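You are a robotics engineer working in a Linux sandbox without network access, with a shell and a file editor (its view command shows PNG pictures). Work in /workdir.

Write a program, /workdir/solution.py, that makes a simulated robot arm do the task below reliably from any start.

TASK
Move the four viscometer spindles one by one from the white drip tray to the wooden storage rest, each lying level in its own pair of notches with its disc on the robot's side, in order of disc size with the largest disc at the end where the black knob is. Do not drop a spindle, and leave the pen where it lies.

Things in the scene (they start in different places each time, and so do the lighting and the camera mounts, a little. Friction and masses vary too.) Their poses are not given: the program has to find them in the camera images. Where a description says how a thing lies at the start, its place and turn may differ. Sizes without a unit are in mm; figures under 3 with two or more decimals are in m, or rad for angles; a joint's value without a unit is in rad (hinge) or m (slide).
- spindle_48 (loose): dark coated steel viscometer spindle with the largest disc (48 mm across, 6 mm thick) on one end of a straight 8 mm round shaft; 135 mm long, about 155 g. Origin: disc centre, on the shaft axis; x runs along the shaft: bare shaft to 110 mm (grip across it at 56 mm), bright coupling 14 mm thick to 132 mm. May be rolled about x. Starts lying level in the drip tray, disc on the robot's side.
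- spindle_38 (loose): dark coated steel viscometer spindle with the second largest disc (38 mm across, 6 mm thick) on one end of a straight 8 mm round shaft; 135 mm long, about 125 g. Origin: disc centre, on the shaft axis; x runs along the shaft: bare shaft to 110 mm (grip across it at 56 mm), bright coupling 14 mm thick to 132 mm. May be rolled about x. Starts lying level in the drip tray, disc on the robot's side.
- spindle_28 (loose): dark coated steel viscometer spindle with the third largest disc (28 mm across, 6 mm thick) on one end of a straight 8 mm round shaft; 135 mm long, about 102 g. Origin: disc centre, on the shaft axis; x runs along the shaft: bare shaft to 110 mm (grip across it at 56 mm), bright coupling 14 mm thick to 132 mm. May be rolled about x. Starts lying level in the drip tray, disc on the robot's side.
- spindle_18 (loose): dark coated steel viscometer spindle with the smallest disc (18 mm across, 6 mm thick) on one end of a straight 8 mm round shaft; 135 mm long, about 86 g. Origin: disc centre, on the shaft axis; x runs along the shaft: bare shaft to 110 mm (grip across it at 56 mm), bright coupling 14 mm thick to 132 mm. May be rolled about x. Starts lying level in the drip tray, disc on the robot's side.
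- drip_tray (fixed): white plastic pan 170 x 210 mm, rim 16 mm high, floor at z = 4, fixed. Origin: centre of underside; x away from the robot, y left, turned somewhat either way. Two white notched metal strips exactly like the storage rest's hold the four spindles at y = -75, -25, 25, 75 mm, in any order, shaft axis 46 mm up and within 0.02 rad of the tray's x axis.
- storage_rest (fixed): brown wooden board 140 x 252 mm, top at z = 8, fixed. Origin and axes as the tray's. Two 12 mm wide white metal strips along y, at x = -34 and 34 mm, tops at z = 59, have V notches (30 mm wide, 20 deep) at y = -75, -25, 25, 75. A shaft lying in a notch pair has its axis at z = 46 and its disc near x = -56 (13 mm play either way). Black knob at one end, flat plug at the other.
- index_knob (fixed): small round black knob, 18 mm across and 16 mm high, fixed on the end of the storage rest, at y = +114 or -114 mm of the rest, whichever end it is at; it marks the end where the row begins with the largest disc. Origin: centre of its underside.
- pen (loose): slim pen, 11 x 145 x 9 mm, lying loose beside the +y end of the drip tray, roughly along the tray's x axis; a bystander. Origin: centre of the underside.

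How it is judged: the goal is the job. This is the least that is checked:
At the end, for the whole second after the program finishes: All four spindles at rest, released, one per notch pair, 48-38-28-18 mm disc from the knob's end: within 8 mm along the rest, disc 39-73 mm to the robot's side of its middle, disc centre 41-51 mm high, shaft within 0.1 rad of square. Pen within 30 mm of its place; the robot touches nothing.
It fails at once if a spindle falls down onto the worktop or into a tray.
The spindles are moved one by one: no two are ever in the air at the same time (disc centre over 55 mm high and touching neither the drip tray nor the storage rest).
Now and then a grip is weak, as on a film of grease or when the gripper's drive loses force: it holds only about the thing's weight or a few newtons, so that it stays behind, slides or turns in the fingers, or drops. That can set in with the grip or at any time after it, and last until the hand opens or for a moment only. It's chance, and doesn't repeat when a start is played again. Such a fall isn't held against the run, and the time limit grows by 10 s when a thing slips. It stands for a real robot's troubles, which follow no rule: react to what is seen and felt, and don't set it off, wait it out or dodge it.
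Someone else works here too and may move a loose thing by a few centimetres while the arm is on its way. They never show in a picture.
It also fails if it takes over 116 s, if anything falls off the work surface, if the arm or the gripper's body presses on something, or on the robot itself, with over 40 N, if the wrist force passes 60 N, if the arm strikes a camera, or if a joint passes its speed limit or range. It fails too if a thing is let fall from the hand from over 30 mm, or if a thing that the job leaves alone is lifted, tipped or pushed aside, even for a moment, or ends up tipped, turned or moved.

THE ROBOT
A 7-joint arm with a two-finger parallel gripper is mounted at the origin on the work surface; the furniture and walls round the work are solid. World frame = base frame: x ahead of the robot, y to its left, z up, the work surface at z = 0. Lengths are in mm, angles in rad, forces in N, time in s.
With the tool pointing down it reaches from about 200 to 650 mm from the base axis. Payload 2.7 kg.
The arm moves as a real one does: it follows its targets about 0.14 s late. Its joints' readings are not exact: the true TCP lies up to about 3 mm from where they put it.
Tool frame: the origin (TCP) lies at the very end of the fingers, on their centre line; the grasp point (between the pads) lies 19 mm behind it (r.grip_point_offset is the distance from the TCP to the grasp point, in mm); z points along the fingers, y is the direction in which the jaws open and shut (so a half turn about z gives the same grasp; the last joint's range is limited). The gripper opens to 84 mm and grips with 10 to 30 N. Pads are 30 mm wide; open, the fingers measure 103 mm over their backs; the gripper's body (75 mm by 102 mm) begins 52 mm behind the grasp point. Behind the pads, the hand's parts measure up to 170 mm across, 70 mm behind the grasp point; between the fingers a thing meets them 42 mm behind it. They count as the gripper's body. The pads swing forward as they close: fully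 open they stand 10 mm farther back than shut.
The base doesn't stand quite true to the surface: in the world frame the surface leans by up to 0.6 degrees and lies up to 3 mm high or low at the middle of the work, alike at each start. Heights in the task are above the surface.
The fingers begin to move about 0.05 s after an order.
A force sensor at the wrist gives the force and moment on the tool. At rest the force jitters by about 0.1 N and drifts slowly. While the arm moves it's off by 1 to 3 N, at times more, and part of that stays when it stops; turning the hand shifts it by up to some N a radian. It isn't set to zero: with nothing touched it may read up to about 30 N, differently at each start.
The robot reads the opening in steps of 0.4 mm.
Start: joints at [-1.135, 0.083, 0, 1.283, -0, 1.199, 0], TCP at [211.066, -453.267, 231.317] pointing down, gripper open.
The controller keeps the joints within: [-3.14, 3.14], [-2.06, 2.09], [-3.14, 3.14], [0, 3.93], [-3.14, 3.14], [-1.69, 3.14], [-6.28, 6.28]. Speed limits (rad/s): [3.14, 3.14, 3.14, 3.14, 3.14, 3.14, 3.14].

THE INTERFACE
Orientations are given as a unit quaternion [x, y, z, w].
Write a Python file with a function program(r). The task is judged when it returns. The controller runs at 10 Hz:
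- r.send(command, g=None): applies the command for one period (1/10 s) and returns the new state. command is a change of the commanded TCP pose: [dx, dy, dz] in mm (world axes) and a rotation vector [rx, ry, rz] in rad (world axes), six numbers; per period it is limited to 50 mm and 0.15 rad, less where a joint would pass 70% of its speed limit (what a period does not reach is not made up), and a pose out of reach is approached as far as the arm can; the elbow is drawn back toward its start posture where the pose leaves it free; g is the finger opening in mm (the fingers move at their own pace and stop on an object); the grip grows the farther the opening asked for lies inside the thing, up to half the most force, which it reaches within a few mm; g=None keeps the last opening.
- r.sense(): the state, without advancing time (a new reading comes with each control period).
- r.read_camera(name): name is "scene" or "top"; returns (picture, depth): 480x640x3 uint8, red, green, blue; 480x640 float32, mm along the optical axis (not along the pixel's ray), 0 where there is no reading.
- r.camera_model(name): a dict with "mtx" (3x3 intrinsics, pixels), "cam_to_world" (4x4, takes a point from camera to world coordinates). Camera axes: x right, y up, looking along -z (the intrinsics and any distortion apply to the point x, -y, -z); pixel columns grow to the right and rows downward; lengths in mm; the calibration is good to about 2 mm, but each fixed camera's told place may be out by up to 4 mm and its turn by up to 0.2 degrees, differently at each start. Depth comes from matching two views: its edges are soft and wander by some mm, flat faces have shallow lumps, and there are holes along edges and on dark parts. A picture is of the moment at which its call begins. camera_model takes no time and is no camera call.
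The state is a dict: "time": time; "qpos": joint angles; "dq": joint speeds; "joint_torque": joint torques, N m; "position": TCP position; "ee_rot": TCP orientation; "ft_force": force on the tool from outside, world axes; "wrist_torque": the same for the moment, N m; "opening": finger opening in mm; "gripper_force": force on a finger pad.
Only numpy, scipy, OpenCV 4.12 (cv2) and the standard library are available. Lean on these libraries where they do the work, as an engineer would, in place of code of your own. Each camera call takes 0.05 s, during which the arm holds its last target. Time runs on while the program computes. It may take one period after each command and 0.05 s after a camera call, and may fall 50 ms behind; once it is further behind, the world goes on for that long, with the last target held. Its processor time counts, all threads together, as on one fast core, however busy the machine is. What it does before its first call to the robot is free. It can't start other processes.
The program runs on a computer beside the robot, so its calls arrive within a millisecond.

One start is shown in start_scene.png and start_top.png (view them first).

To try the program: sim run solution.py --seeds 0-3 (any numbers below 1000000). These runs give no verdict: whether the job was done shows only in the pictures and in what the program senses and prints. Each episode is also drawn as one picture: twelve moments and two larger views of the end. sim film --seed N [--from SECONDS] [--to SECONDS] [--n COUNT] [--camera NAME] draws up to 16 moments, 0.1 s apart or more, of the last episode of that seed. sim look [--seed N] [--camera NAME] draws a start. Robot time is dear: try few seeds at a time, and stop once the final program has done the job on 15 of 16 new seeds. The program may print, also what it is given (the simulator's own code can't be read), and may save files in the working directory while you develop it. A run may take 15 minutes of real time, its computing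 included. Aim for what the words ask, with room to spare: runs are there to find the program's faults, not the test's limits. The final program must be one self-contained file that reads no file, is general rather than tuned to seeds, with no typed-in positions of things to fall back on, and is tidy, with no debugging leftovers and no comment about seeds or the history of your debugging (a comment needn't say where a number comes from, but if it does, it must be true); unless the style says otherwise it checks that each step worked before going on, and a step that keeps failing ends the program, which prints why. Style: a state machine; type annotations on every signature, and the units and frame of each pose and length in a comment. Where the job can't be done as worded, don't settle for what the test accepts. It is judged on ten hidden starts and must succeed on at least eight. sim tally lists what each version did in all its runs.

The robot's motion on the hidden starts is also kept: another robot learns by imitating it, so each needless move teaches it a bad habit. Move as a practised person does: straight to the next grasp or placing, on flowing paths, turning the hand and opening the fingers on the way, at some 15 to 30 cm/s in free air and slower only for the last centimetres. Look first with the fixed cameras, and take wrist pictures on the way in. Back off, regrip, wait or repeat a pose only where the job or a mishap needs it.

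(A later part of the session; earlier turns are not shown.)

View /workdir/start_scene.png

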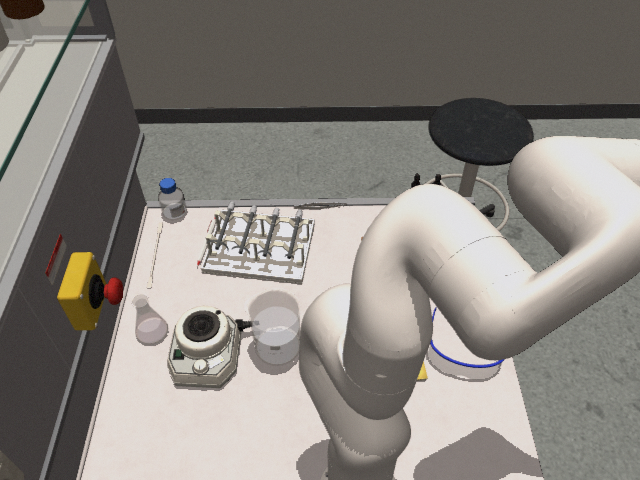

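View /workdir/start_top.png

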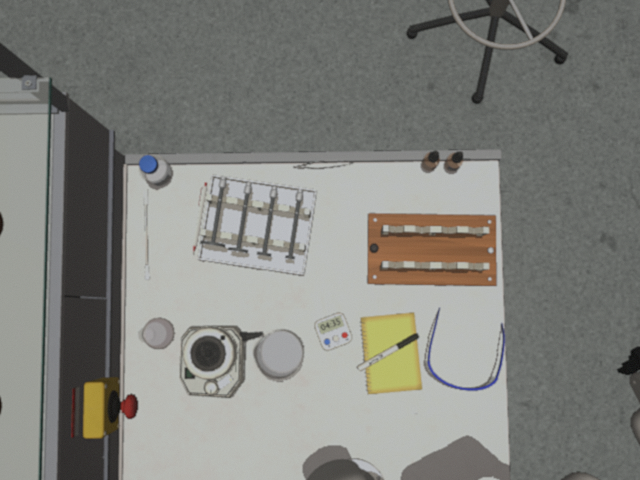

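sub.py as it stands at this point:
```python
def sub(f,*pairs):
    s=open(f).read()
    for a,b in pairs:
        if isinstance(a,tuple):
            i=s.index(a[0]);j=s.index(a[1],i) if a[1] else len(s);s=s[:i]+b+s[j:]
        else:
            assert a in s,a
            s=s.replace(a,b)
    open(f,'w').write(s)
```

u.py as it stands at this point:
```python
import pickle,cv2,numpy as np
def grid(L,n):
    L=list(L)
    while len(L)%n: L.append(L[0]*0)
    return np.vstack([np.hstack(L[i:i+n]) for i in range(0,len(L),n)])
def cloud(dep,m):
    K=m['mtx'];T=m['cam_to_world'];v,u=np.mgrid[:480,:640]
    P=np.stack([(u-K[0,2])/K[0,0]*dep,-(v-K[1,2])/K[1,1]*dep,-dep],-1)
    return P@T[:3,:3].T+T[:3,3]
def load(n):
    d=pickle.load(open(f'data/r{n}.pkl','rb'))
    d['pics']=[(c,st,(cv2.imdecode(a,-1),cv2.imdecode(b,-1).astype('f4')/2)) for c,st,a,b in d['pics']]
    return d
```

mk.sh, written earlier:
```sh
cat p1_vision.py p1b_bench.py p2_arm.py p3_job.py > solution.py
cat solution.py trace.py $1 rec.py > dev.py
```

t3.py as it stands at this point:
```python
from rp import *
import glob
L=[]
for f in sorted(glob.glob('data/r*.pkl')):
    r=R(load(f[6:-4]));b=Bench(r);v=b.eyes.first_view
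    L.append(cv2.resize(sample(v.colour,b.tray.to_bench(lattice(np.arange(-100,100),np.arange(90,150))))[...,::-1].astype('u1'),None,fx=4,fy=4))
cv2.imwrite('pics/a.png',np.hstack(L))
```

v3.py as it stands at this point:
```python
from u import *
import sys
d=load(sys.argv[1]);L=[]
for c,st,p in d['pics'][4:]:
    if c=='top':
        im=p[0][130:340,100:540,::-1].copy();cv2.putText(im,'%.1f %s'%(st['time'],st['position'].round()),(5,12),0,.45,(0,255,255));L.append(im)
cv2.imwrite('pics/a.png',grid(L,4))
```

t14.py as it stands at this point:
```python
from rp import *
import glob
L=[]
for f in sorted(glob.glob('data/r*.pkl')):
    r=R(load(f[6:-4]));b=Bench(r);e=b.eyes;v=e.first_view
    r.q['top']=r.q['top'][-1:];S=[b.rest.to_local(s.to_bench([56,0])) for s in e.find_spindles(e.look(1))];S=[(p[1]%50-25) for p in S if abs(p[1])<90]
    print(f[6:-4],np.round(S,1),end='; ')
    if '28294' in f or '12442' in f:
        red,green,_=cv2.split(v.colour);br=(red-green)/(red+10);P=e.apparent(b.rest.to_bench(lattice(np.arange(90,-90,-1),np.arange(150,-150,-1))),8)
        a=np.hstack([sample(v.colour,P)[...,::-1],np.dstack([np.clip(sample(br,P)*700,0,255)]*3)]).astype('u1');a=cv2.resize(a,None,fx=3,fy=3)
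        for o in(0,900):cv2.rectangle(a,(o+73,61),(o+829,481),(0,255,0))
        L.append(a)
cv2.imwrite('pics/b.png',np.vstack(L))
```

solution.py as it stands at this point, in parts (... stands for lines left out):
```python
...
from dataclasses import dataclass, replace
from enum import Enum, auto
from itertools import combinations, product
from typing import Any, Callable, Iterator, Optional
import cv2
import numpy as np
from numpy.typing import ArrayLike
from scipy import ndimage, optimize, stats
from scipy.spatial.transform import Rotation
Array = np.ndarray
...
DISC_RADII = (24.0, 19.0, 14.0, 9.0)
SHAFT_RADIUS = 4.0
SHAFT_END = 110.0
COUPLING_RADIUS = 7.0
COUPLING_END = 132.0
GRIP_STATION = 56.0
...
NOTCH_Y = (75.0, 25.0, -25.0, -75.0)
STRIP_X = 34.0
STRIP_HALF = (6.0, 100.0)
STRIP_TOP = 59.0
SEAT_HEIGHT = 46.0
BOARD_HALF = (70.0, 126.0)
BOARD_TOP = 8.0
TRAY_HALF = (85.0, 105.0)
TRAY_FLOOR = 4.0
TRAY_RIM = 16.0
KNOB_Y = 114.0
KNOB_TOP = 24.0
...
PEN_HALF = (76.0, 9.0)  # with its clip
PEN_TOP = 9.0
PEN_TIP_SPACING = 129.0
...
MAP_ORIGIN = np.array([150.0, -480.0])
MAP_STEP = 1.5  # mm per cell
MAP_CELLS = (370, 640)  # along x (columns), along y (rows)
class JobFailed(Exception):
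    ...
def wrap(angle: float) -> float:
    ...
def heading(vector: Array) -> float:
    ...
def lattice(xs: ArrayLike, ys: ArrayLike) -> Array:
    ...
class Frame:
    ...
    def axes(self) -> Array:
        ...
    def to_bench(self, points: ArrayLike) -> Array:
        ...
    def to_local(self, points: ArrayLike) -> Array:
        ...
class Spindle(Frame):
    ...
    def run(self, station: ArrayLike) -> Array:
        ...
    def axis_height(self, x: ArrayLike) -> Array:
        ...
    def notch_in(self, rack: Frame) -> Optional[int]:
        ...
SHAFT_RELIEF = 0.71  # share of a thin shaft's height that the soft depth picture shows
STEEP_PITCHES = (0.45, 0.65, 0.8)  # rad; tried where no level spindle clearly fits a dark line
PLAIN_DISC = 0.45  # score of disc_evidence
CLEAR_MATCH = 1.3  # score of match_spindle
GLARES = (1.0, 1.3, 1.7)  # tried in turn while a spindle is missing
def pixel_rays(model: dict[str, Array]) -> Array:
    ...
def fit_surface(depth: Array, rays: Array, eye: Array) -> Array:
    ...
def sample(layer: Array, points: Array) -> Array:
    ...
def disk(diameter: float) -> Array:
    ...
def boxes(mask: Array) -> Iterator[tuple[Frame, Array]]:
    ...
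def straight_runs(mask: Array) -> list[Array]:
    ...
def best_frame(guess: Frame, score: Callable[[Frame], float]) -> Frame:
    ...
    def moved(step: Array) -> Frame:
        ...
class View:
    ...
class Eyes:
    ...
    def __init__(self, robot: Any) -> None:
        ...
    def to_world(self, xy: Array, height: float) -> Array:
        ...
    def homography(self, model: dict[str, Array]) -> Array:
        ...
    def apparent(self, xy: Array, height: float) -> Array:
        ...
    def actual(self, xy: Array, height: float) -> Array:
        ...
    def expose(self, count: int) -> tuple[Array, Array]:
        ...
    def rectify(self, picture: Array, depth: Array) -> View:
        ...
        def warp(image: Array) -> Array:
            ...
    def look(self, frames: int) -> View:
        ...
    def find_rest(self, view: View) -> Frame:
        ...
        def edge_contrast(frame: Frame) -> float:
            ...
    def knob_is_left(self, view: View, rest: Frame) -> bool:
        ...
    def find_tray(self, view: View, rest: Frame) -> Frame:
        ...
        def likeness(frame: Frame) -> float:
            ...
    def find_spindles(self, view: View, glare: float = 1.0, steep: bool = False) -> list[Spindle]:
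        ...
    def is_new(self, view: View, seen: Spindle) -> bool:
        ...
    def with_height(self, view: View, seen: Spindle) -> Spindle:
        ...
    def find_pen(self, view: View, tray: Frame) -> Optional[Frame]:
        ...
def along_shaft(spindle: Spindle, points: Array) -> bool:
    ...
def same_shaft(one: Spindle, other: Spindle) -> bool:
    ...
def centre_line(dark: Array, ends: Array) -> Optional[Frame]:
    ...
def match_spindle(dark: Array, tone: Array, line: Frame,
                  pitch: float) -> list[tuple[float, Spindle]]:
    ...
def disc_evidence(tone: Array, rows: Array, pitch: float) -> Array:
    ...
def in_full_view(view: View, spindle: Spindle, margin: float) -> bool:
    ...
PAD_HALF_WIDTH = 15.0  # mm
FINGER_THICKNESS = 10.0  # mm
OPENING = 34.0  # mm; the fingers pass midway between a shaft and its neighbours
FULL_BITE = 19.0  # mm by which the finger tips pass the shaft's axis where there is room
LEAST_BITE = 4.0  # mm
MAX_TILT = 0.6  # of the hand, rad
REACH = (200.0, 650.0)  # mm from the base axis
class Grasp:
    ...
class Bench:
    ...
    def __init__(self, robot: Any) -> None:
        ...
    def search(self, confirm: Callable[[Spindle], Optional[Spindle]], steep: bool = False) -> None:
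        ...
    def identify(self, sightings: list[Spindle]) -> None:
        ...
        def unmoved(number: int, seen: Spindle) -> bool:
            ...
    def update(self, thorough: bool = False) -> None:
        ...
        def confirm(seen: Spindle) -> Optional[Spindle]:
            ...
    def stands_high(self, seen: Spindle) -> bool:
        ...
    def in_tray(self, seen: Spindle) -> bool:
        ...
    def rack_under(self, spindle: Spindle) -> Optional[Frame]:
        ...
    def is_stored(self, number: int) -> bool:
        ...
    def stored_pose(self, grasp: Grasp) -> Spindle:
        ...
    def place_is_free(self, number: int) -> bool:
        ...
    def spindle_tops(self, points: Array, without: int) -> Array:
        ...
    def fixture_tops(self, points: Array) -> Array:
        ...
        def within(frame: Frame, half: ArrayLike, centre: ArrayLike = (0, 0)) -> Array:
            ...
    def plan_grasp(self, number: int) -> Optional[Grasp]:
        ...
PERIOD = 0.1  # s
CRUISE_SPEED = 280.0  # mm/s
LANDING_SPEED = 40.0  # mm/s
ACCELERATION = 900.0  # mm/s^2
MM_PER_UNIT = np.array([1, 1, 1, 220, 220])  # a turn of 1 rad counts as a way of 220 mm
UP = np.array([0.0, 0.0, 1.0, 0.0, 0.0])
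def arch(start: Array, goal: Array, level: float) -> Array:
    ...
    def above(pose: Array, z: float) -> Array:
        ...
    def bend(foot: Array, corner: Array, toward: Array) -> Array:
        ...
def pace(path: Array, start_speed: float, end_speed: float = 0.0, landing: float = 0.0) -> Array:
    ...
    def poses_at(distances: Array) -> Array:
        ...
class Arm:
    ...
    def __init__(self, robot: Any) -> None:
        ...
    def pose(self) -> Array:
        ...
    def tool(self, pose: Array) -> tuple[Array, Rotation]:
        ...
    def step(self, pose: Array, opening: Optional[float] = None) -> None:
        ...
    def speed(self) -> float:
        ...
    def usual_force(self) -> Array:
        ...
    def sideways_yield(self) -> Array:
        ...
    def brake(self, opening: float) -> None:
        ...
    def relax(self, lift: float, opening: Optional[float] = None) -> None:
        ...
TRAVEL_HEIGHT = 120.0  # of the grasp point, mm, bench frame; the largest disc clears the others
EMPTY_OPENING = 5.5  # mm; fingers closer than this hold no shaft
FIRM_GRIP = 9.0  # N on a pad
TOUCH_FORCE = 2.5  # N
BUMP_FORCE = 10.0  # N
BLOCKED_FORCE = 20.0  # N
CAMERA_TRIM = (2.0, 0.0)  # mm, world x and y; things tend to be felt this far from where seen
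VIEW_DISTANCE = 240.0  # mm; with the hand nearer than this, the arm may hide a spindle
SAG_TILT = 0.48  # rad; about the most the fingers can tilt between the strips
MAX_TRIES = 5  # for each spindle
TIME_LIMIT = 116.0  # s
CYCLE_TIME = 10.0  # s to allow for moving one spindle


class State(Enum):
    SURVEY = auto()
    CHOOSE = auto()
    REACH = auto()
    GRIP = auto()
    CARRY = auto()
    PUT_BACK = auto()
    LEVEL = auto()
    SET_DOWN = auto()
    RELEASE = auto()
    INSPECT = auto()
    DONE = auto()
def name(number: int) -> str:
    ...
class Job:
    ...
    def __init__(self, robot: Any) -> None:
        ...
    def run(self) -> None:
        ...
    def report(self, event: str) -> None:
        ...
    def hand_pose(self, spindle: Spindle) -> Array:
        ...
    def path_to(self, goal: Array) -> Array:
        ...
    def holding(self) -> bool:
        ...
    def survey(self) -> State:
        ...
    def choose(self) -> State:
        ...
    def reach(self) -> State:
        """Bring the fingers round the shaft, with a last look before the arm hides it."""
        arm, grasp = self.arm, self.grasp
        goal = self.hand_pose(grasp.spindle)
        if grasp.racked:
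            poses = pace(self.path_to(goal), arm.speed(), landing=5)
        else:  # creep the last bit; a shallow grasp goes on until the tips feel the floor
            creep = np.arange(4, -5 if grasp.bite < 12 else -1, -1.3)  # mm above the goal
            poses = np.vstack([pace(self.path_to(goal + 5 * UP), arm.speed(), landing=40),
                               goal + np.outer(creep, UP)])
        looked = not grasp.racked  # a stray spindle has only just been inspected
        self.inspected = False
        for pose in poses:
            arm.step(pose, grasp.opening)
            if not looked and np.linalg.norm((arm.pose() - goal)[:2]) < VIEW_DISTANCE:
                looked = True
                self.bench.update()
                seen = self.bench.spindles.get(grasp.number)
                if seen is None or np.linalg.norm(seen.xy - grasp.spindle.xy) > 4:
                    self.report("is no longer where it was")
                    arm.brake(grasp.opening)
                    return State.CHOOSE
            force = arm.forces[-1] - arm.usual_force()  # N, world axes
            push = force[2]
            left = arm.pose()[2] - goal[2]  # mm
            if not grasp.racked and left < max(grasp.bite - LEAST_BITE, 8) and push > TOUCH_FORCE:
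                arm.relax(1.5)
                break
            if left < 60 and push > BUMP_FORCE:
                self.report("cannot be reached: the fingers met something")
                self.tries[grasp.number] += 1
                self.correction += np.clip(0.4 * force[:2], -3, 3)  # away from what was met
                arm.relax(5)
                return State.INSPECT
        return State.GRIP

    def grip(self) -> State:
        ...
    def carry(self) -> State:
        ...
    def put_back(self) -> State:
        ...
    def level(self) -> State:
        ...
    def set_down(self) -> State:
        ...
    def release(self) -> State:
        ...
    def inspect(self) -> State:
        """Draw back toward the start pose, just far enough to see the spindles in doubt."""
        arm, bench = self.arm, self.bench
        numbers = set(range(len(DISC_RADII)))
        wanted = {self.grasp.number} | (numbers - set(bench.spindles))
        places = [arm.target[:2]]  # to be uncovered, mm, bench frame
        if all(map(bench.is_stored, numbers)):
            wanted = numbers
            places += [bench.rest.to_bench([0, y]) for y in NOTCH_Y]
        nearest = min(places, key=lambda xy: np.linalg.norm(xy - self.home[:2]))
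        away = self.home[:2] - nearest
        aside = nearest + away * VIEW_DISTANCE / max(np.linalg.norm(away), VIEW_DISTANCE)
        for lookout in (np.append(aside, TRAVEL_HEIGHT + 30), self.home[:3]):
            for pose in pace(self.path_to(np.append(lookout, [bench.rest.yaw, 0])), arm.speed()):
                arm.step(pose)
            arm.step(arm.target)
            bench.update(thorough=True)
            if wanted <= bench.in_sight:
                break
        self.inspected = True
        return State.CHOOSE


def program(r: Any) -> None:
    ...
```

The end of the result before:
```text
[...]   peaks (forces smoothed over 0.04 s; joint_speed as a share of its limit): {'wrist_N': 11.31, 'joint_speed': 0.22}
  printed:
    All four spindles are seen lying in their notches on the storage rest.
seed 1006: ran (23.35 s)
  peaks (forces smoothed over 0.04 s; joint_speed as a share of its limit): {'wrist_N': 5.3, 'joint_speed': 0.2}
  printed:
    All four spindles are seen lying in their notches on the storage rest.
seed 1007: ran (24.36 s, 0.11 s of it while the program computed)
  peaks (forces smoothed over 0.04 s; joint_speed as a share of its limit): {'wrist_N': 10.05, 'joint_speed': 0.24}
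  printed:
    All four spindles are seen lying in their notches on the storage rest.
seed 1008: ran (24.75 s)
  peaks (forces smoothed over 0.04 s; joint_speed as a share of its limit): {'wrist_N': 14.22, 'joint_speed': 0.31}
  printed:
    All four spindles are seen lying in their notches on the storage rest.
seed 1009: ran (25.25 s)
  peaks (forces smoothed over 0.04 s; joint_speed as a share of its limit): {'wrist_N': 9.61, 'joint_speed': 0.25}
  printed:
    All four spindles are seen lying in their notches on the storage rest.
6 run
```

```bash
cd /workdir; python3 - <<'E'
from sub import sub
sub('p3_job.py',
(("        away = self.home","        for lookout"),'''        away = (self.home[:2] - nearest) * [0.3, 1.0]  # mostly sideways, clear of the discs
        aside = nearest + away * STEP_ASIDE / max(np.linalg.norm(away), STEP_ASIDE)
'''),
("VIEW_DISTANCE = 240.0  # mm; with the hand nearer than this, the arm may hide a spindle","LAST_LOOK = 240.0  # mm; from nearer than this the arm may hide what it reaches for\nSTEP_ASIDE = 180.0  # mm that the hand draws back to uncover a place"),
("VIEW_DISTANCE","LAST_LOOK"))
E
sh mk.sh; md5sum solution.py; sim run solution.py --seeds 2000-2007
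```

```text
2b851aa542cec687bbd076ed21539825  solution.py
seed 2000: ran (24.05 s)
  peaks (forces smoothed over 0.04 s; joint_speed as a share of its limit): {'wrist_N': 10.89, 'joint_speed': 0.2}
  printed:
    All four spindles are seen lying in their notches on the storage rest.
seed 2001: ran (25.4 s)
  peaks (forces smoothed over 0.04 s; joint_speed as a share of its limit): {'wrist_N': 10.48, 'joint_speed': 0.21}
  printed:
    19.1 s: spindle_18 is held too weakly to lift
    All four spindles are seen lying in their notches on the storage rest.
seed 2002: ran (25.8 s)
  peaks (forces smoothed over 0.04 s; joint_speed as a share of its limit): {'wrist_N': 8.7, 'joint_speed': 0.19}
  printed:
    8.2 s: spindle_38 is held too weakly to lift
    All four spindles are seen lying in their notches on the storage rest.
seed 2003: ran (25.25 s)
  peaks (forces smoothed over 0.04 s; joint_speed as a share of its limit): {'wrist_N': 4.16, 'joint_speed': 0.28}
  printed:
    All four spindles are seen lying in their notches on the storage rest.
seed 2004: ran (25.0 s, 0.05 s of it while the program computed)
  peaks (forces smoothed over 0.04 s; joint_speed as a share of its limit): {'wrist_N': 9.29, 'joint_speed': 0.2}
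  printed:
    All four spindles are seen lying in their notches on the storage rest.
seed 2005: ran (26.45 s)
  peaks (forces smoothed over 0.04 s; joint_speed as a share of its limit): {'wrist_N': 7.87, 'joint_speed': 0.22}
  printed:
    13.2 s: spindle_28 is held too weakly to lift
    19.7 s: spindle_18 is held too weakly to lift
    All four spindles are seen lying in their notches on the storage rest.
seed 2006: ran (25.12 s, 0.42 s of it while the program computed)
  peaks (forces smoothed over 0.04 s; joint_speed as a share of its limit): {'wrist_N': 7.35, 'joint_speed': 0.21}
  printed:
    13.0 s: spindle_28 is held too weakly to lift
    All four spindles are seen lying in their notches on the storage rest.
seed 2007: ran (24.05 s)
  peaks (forces smoothed over 0.04 s; joint_speed as a share of its limit): {'wrist_N': 8.2, 'joint_speed': 0.26}
  printed:
    All four spindles are seen lying in their notches on the storage rest.
seed 2000 drawn, picture: /workdir/pics/film_73_2000.png
seed 2001 drawn, picture: /workdir/pics/film_73_2001.png
seed 2002 drawn, picture: /workdir/pics/film_73_2002.png
seed 2003 drawn, picture: /workdir/pics/film_73_2003.png
seed 2004 drawn, picture: /workdir/pics/film_73_2004.png
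seed 2005 drawn, picture: /workdir/pics/film_73_2005.png
seed 2006 drawn, picture: /workdir/pics/film_73_2006.png
seed 2007 drawn, picture: /workdir/pics/film_73_2007.png
8 run
```

```bash
cd /workdir; cat > t15.py <<'E'
import pickle,glob,numpy as np
m=[]
for f in glob.glob('data/r*.pkl'):
    L=pickle.load(open(f,'rb'))['log']
    for i in range(1,len(L)-5):
        if L[i-1][1]==0 and L[i][1] is None and L[i][2]['position'][2]<35:
            w=[]
            for l in L[i:i+4]:
                if l[1] is not None: break
                w.append(l[2]['gripper_force'])
            m.append(min(w))
print(len(m),np.histogram(m,[0,3,6,9,12,14,30])[0])
E
python3 t15.py; sim run solution.py --seeds 2008-2015 | grep -v drawn
python3 - <<'E'
from u import *
import glob
L=[]
for s in range(2000,2016):
    im=cv2.imread(glob.glob(f'pics/film_*_{s}.png')[0])[815:975,110:490];im=cv2.resize(im,None,fx=2.3,fy=2.3,interpolation=cv2.INTER_CUBIC);cv2.putText(im,str(s),(5,25),0,.9,(0,0,255),2);L.append(im)
cv2.imwrite('pics/a.png',grid(L[:8],2));cv2.imwrite('pics/b.png',grid(L[8:],2))
E
python3 - <<'E'
import ast,re
s=open('/workdir/solution.py').read();t=ast.parse(s)
print('unannotated',[n.name for n in ast.walk(t) if isinstance(n,ast.FunctionDef) and (n.returns is None or any(a.annotation is None and a.arg!='self' for a in n.args.args))])
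names=set(re.findall(r'^([A-Z_]+) =',s,re.M))|set(re.findall(r'def (\w+)',s))|{a.name for n in t.body if isinstance(n,ast.ImportFrom) for a in n.names}
print('unused',[n for n in names if len(re.findall(r'\b%s\b'%n,s))<2],re.findall(r'seed|open\(|pickle',s),len(s.splitlines()))
E
md5sum solution.py; sim tally | tail -6
```

View /workdir/pics/a.png

View /workdir/pics/b.png

```text
139 [  1   5   1   0   0 132]
seed 2008: ran (23.75 s)
  peaks (forces smoothed over 0.04 s; joint_speed as a share of its limit): {'wrist_N': 11.78, 'joint_speed': 0.19}
  printed:
    All four spindles are seen lying in their notches on the storage rest.
seed 2009: ran (26.45 s)
  peaks (forces smoothed over 0.04 s; joint_speed as a share of its limit): {'wrist_N': 9.45, 'joint_speed': 0.22}
  printed:
    All four spindles are seen lying in their notches on the storage rest.
seed 2010: ran (24.25 s)
  peaks (forces smoothed over 0.04 s; joint_speed as a share of its limit): {'wrist_N': 9.64, 'joint_speed': 0.26}
  printed:
    All four spindles are seen lying in their notches on the storage rest.
seed 2011: ran (24.15 s)
  peaks (forces smoothed over 0.04 s; joint_speed as a share of its limit): {'wrist_N': 3.84, 'joint_speed': 0.18}
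  printed:
    All four spindles are seen lying in their notches on the storage rest.
seed 2012: ran (24.25 s)
  peaks (forces smoothed over 0.04 s; joint_speed as a share of its limit): {'wrist_N': 12.15, 'joint_speed': 0.22}
  printed:
    All four spindles are seen lying in their notches on the storage rest.
seed 2013: ran (23.72 s, 0.07 s of it while the program computed)
  peaks (forces smoothed over 0.04 s; joint_speed as a share of its limit): {'wrist_N': 10.06, 'joint_speed': 0.19}
  printed:
    All four spindles are seen lying in their notches on the storage rest.
seed 2014: ran (24.9 s)
  peaks (forces smoothed over 0.04 s; joint_speed as a share of its limit): {'wrist_N': 13.81, 'joint_speed': 0.23}
  printed:
    18.1 s: spindle_18 is held too weakly to lift
    All four spindles are seen lying in their notches on the storage rest.
seed 2015: ran (24.8 s)
  peaks (forces smoothed over 0.04 s; joint_speed as a share of its limit): {'wrist_N': 5.41, 'joint_speed': 0.2}
  printed:
    18.9 s: spindle_18 is held too weakly to lift
    All four spindles are seen lying in their notches on the storage rest.
8 run
unannotated []
unused ['program'] [] 1084
2b851aa542cec687bbd076ed21539825  solution.py
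version 13, dev_drop.py: 5 runs, on seeds 40-44; peak wrist force 12 N, highest fall 75 mm, largest shift of a thing to be left alone 0 mm
version 14, dev_weak.py: 1 runs, on seeds 32; peak wrist force 18 N, highest fall 0 mm, largest shift of a thing to be left alone 0 mm
version 15, dev_drop.py: 2 runs, on seeds 41-42; peak wrist force 47 N, highest fall 32 mm, largest shift of a thing to be left alone 0 mm
version 16, dev_drop.py: 2 runs, on seeds 41-42; peak wrist force 11 N, highest fall 39 mm, largest shift of a thing to be left alone 0 mm
version 17, solution.py: 10 runs, on seeds 1000-1009; peak wrist force 14 N, highest fall 0 mm, largest shift of a thing to be left alone 0 mm
version 18, solution.py as it stands: 16 runs, on seeds 2000-2015; peak wrist force 14 N, highest fall 0 mm, largest shift of a thing to be left alone 0 mm
```

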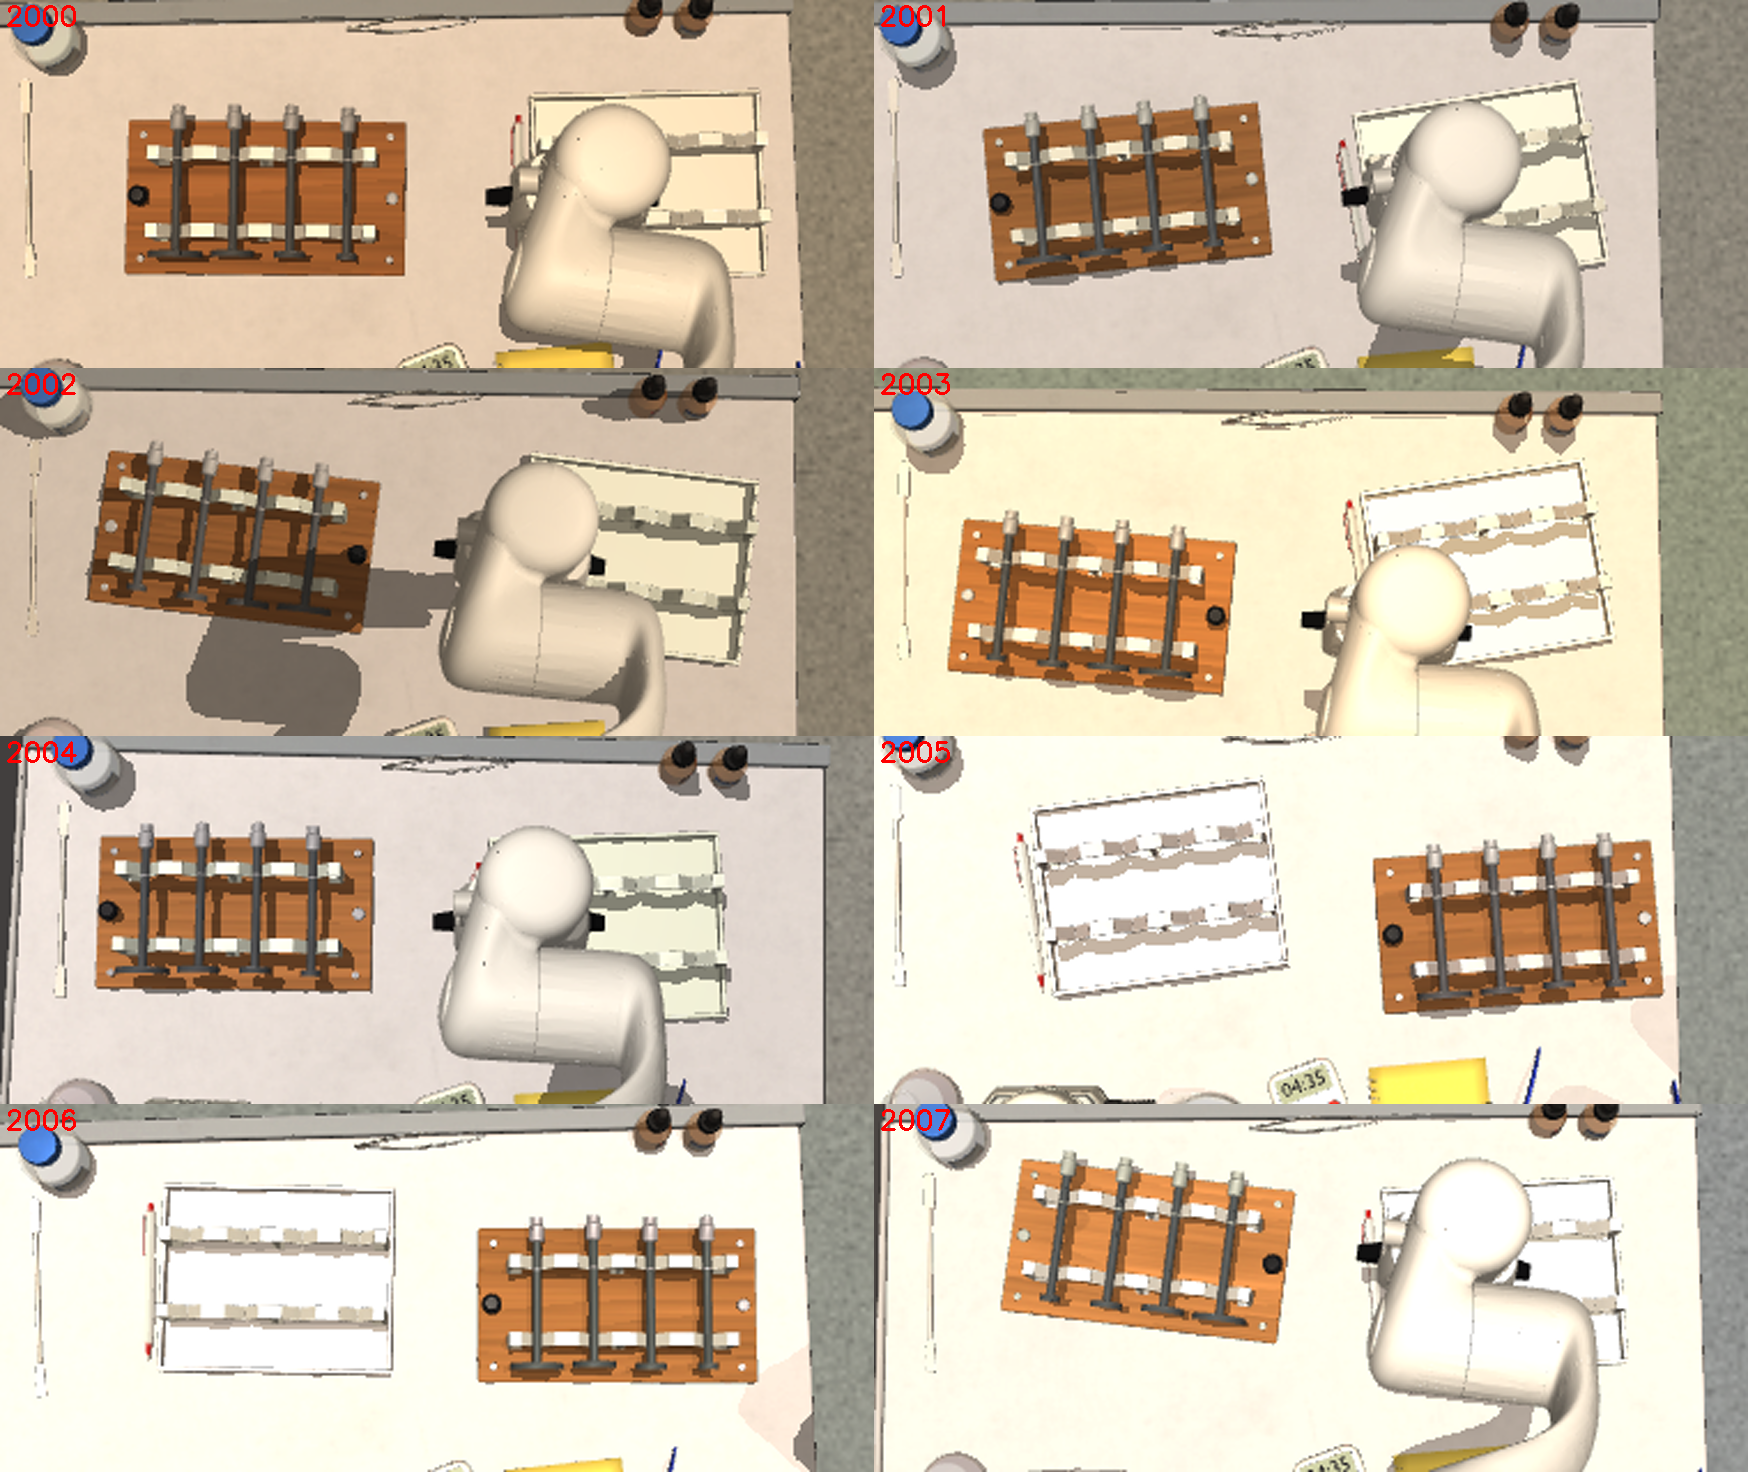

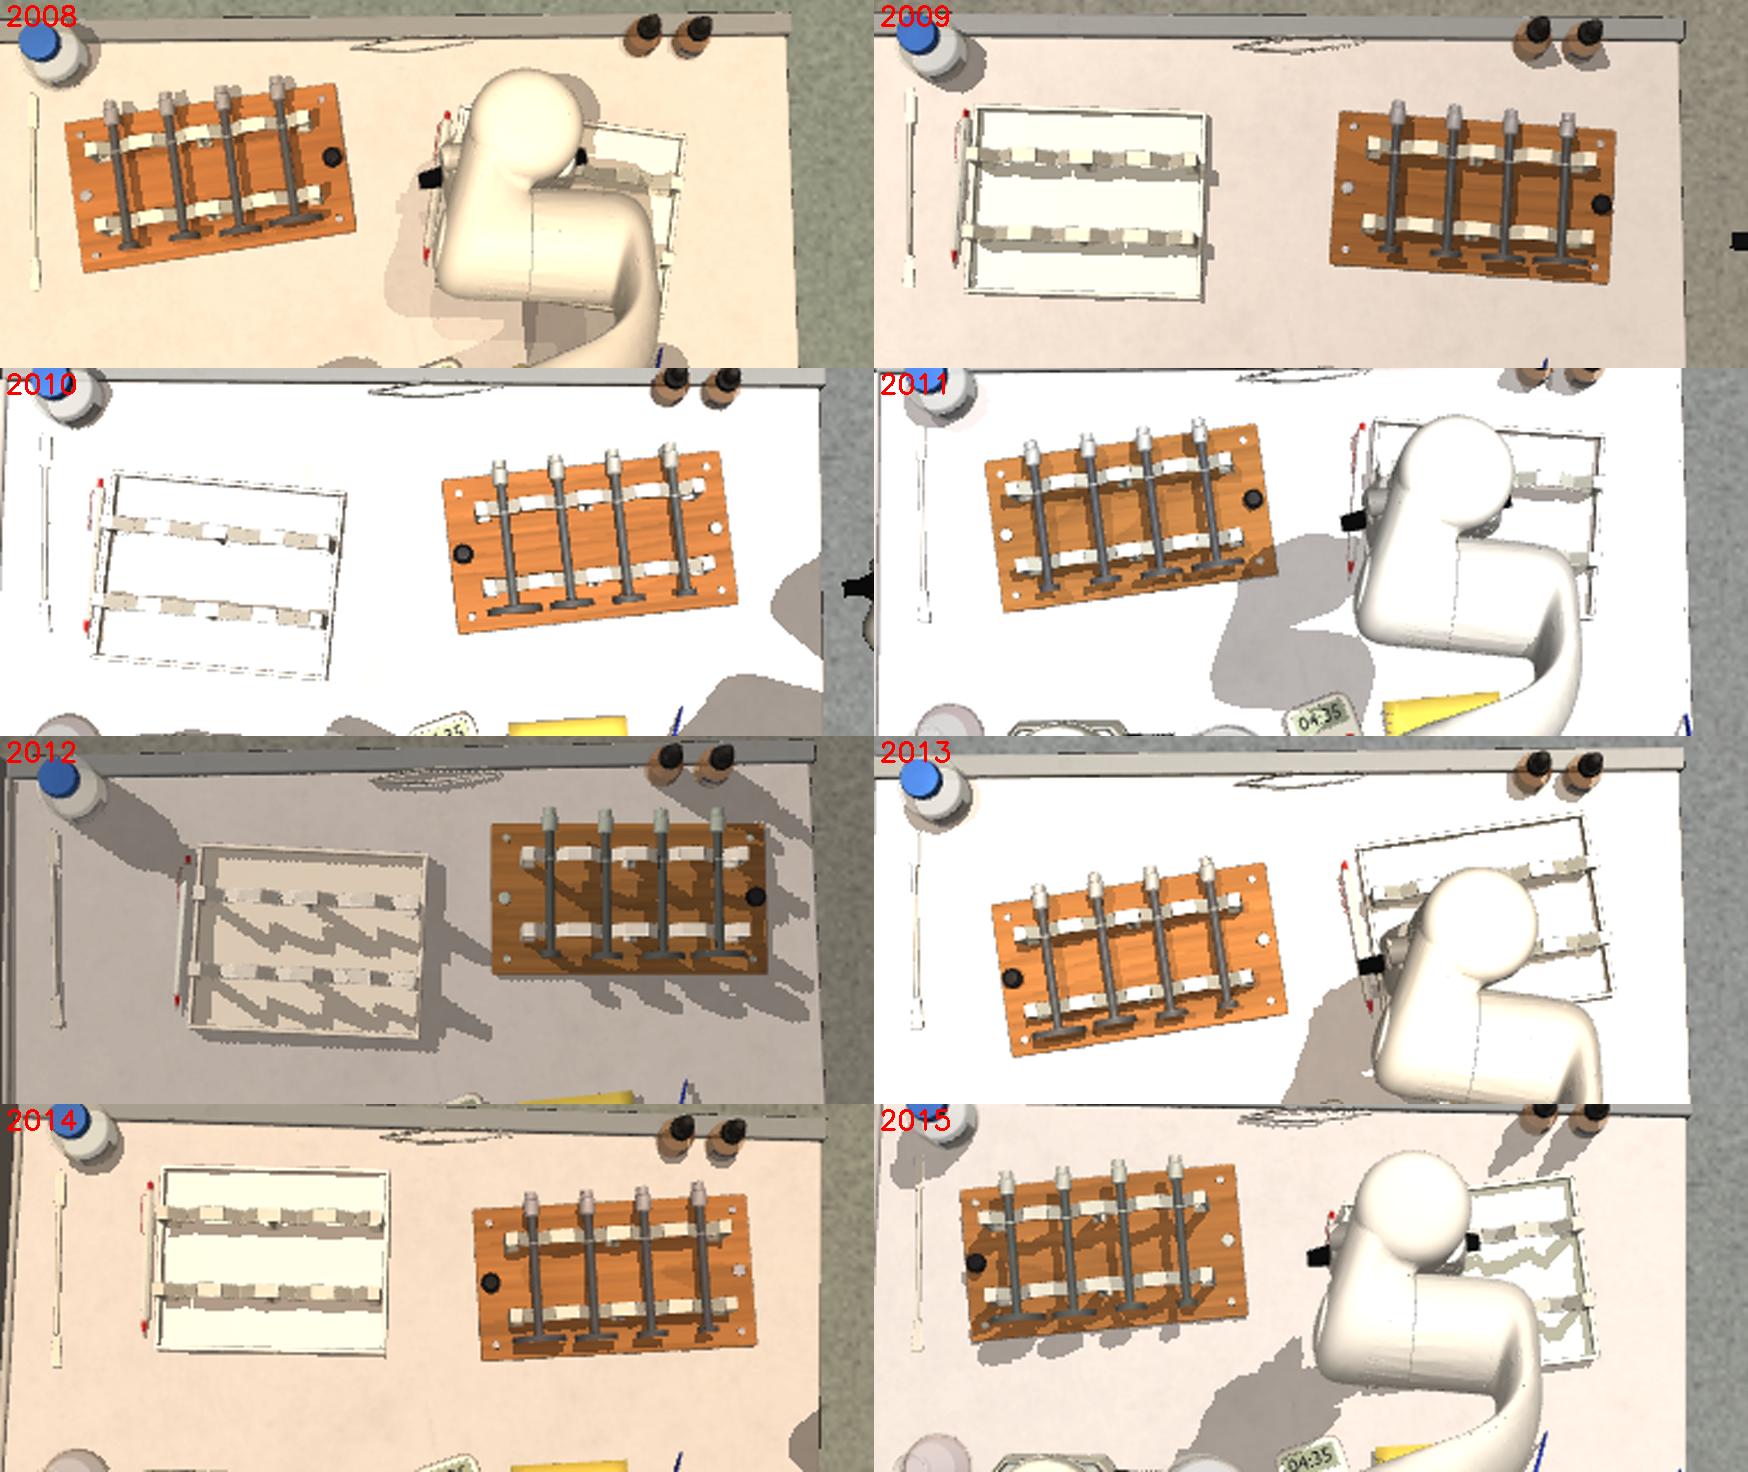

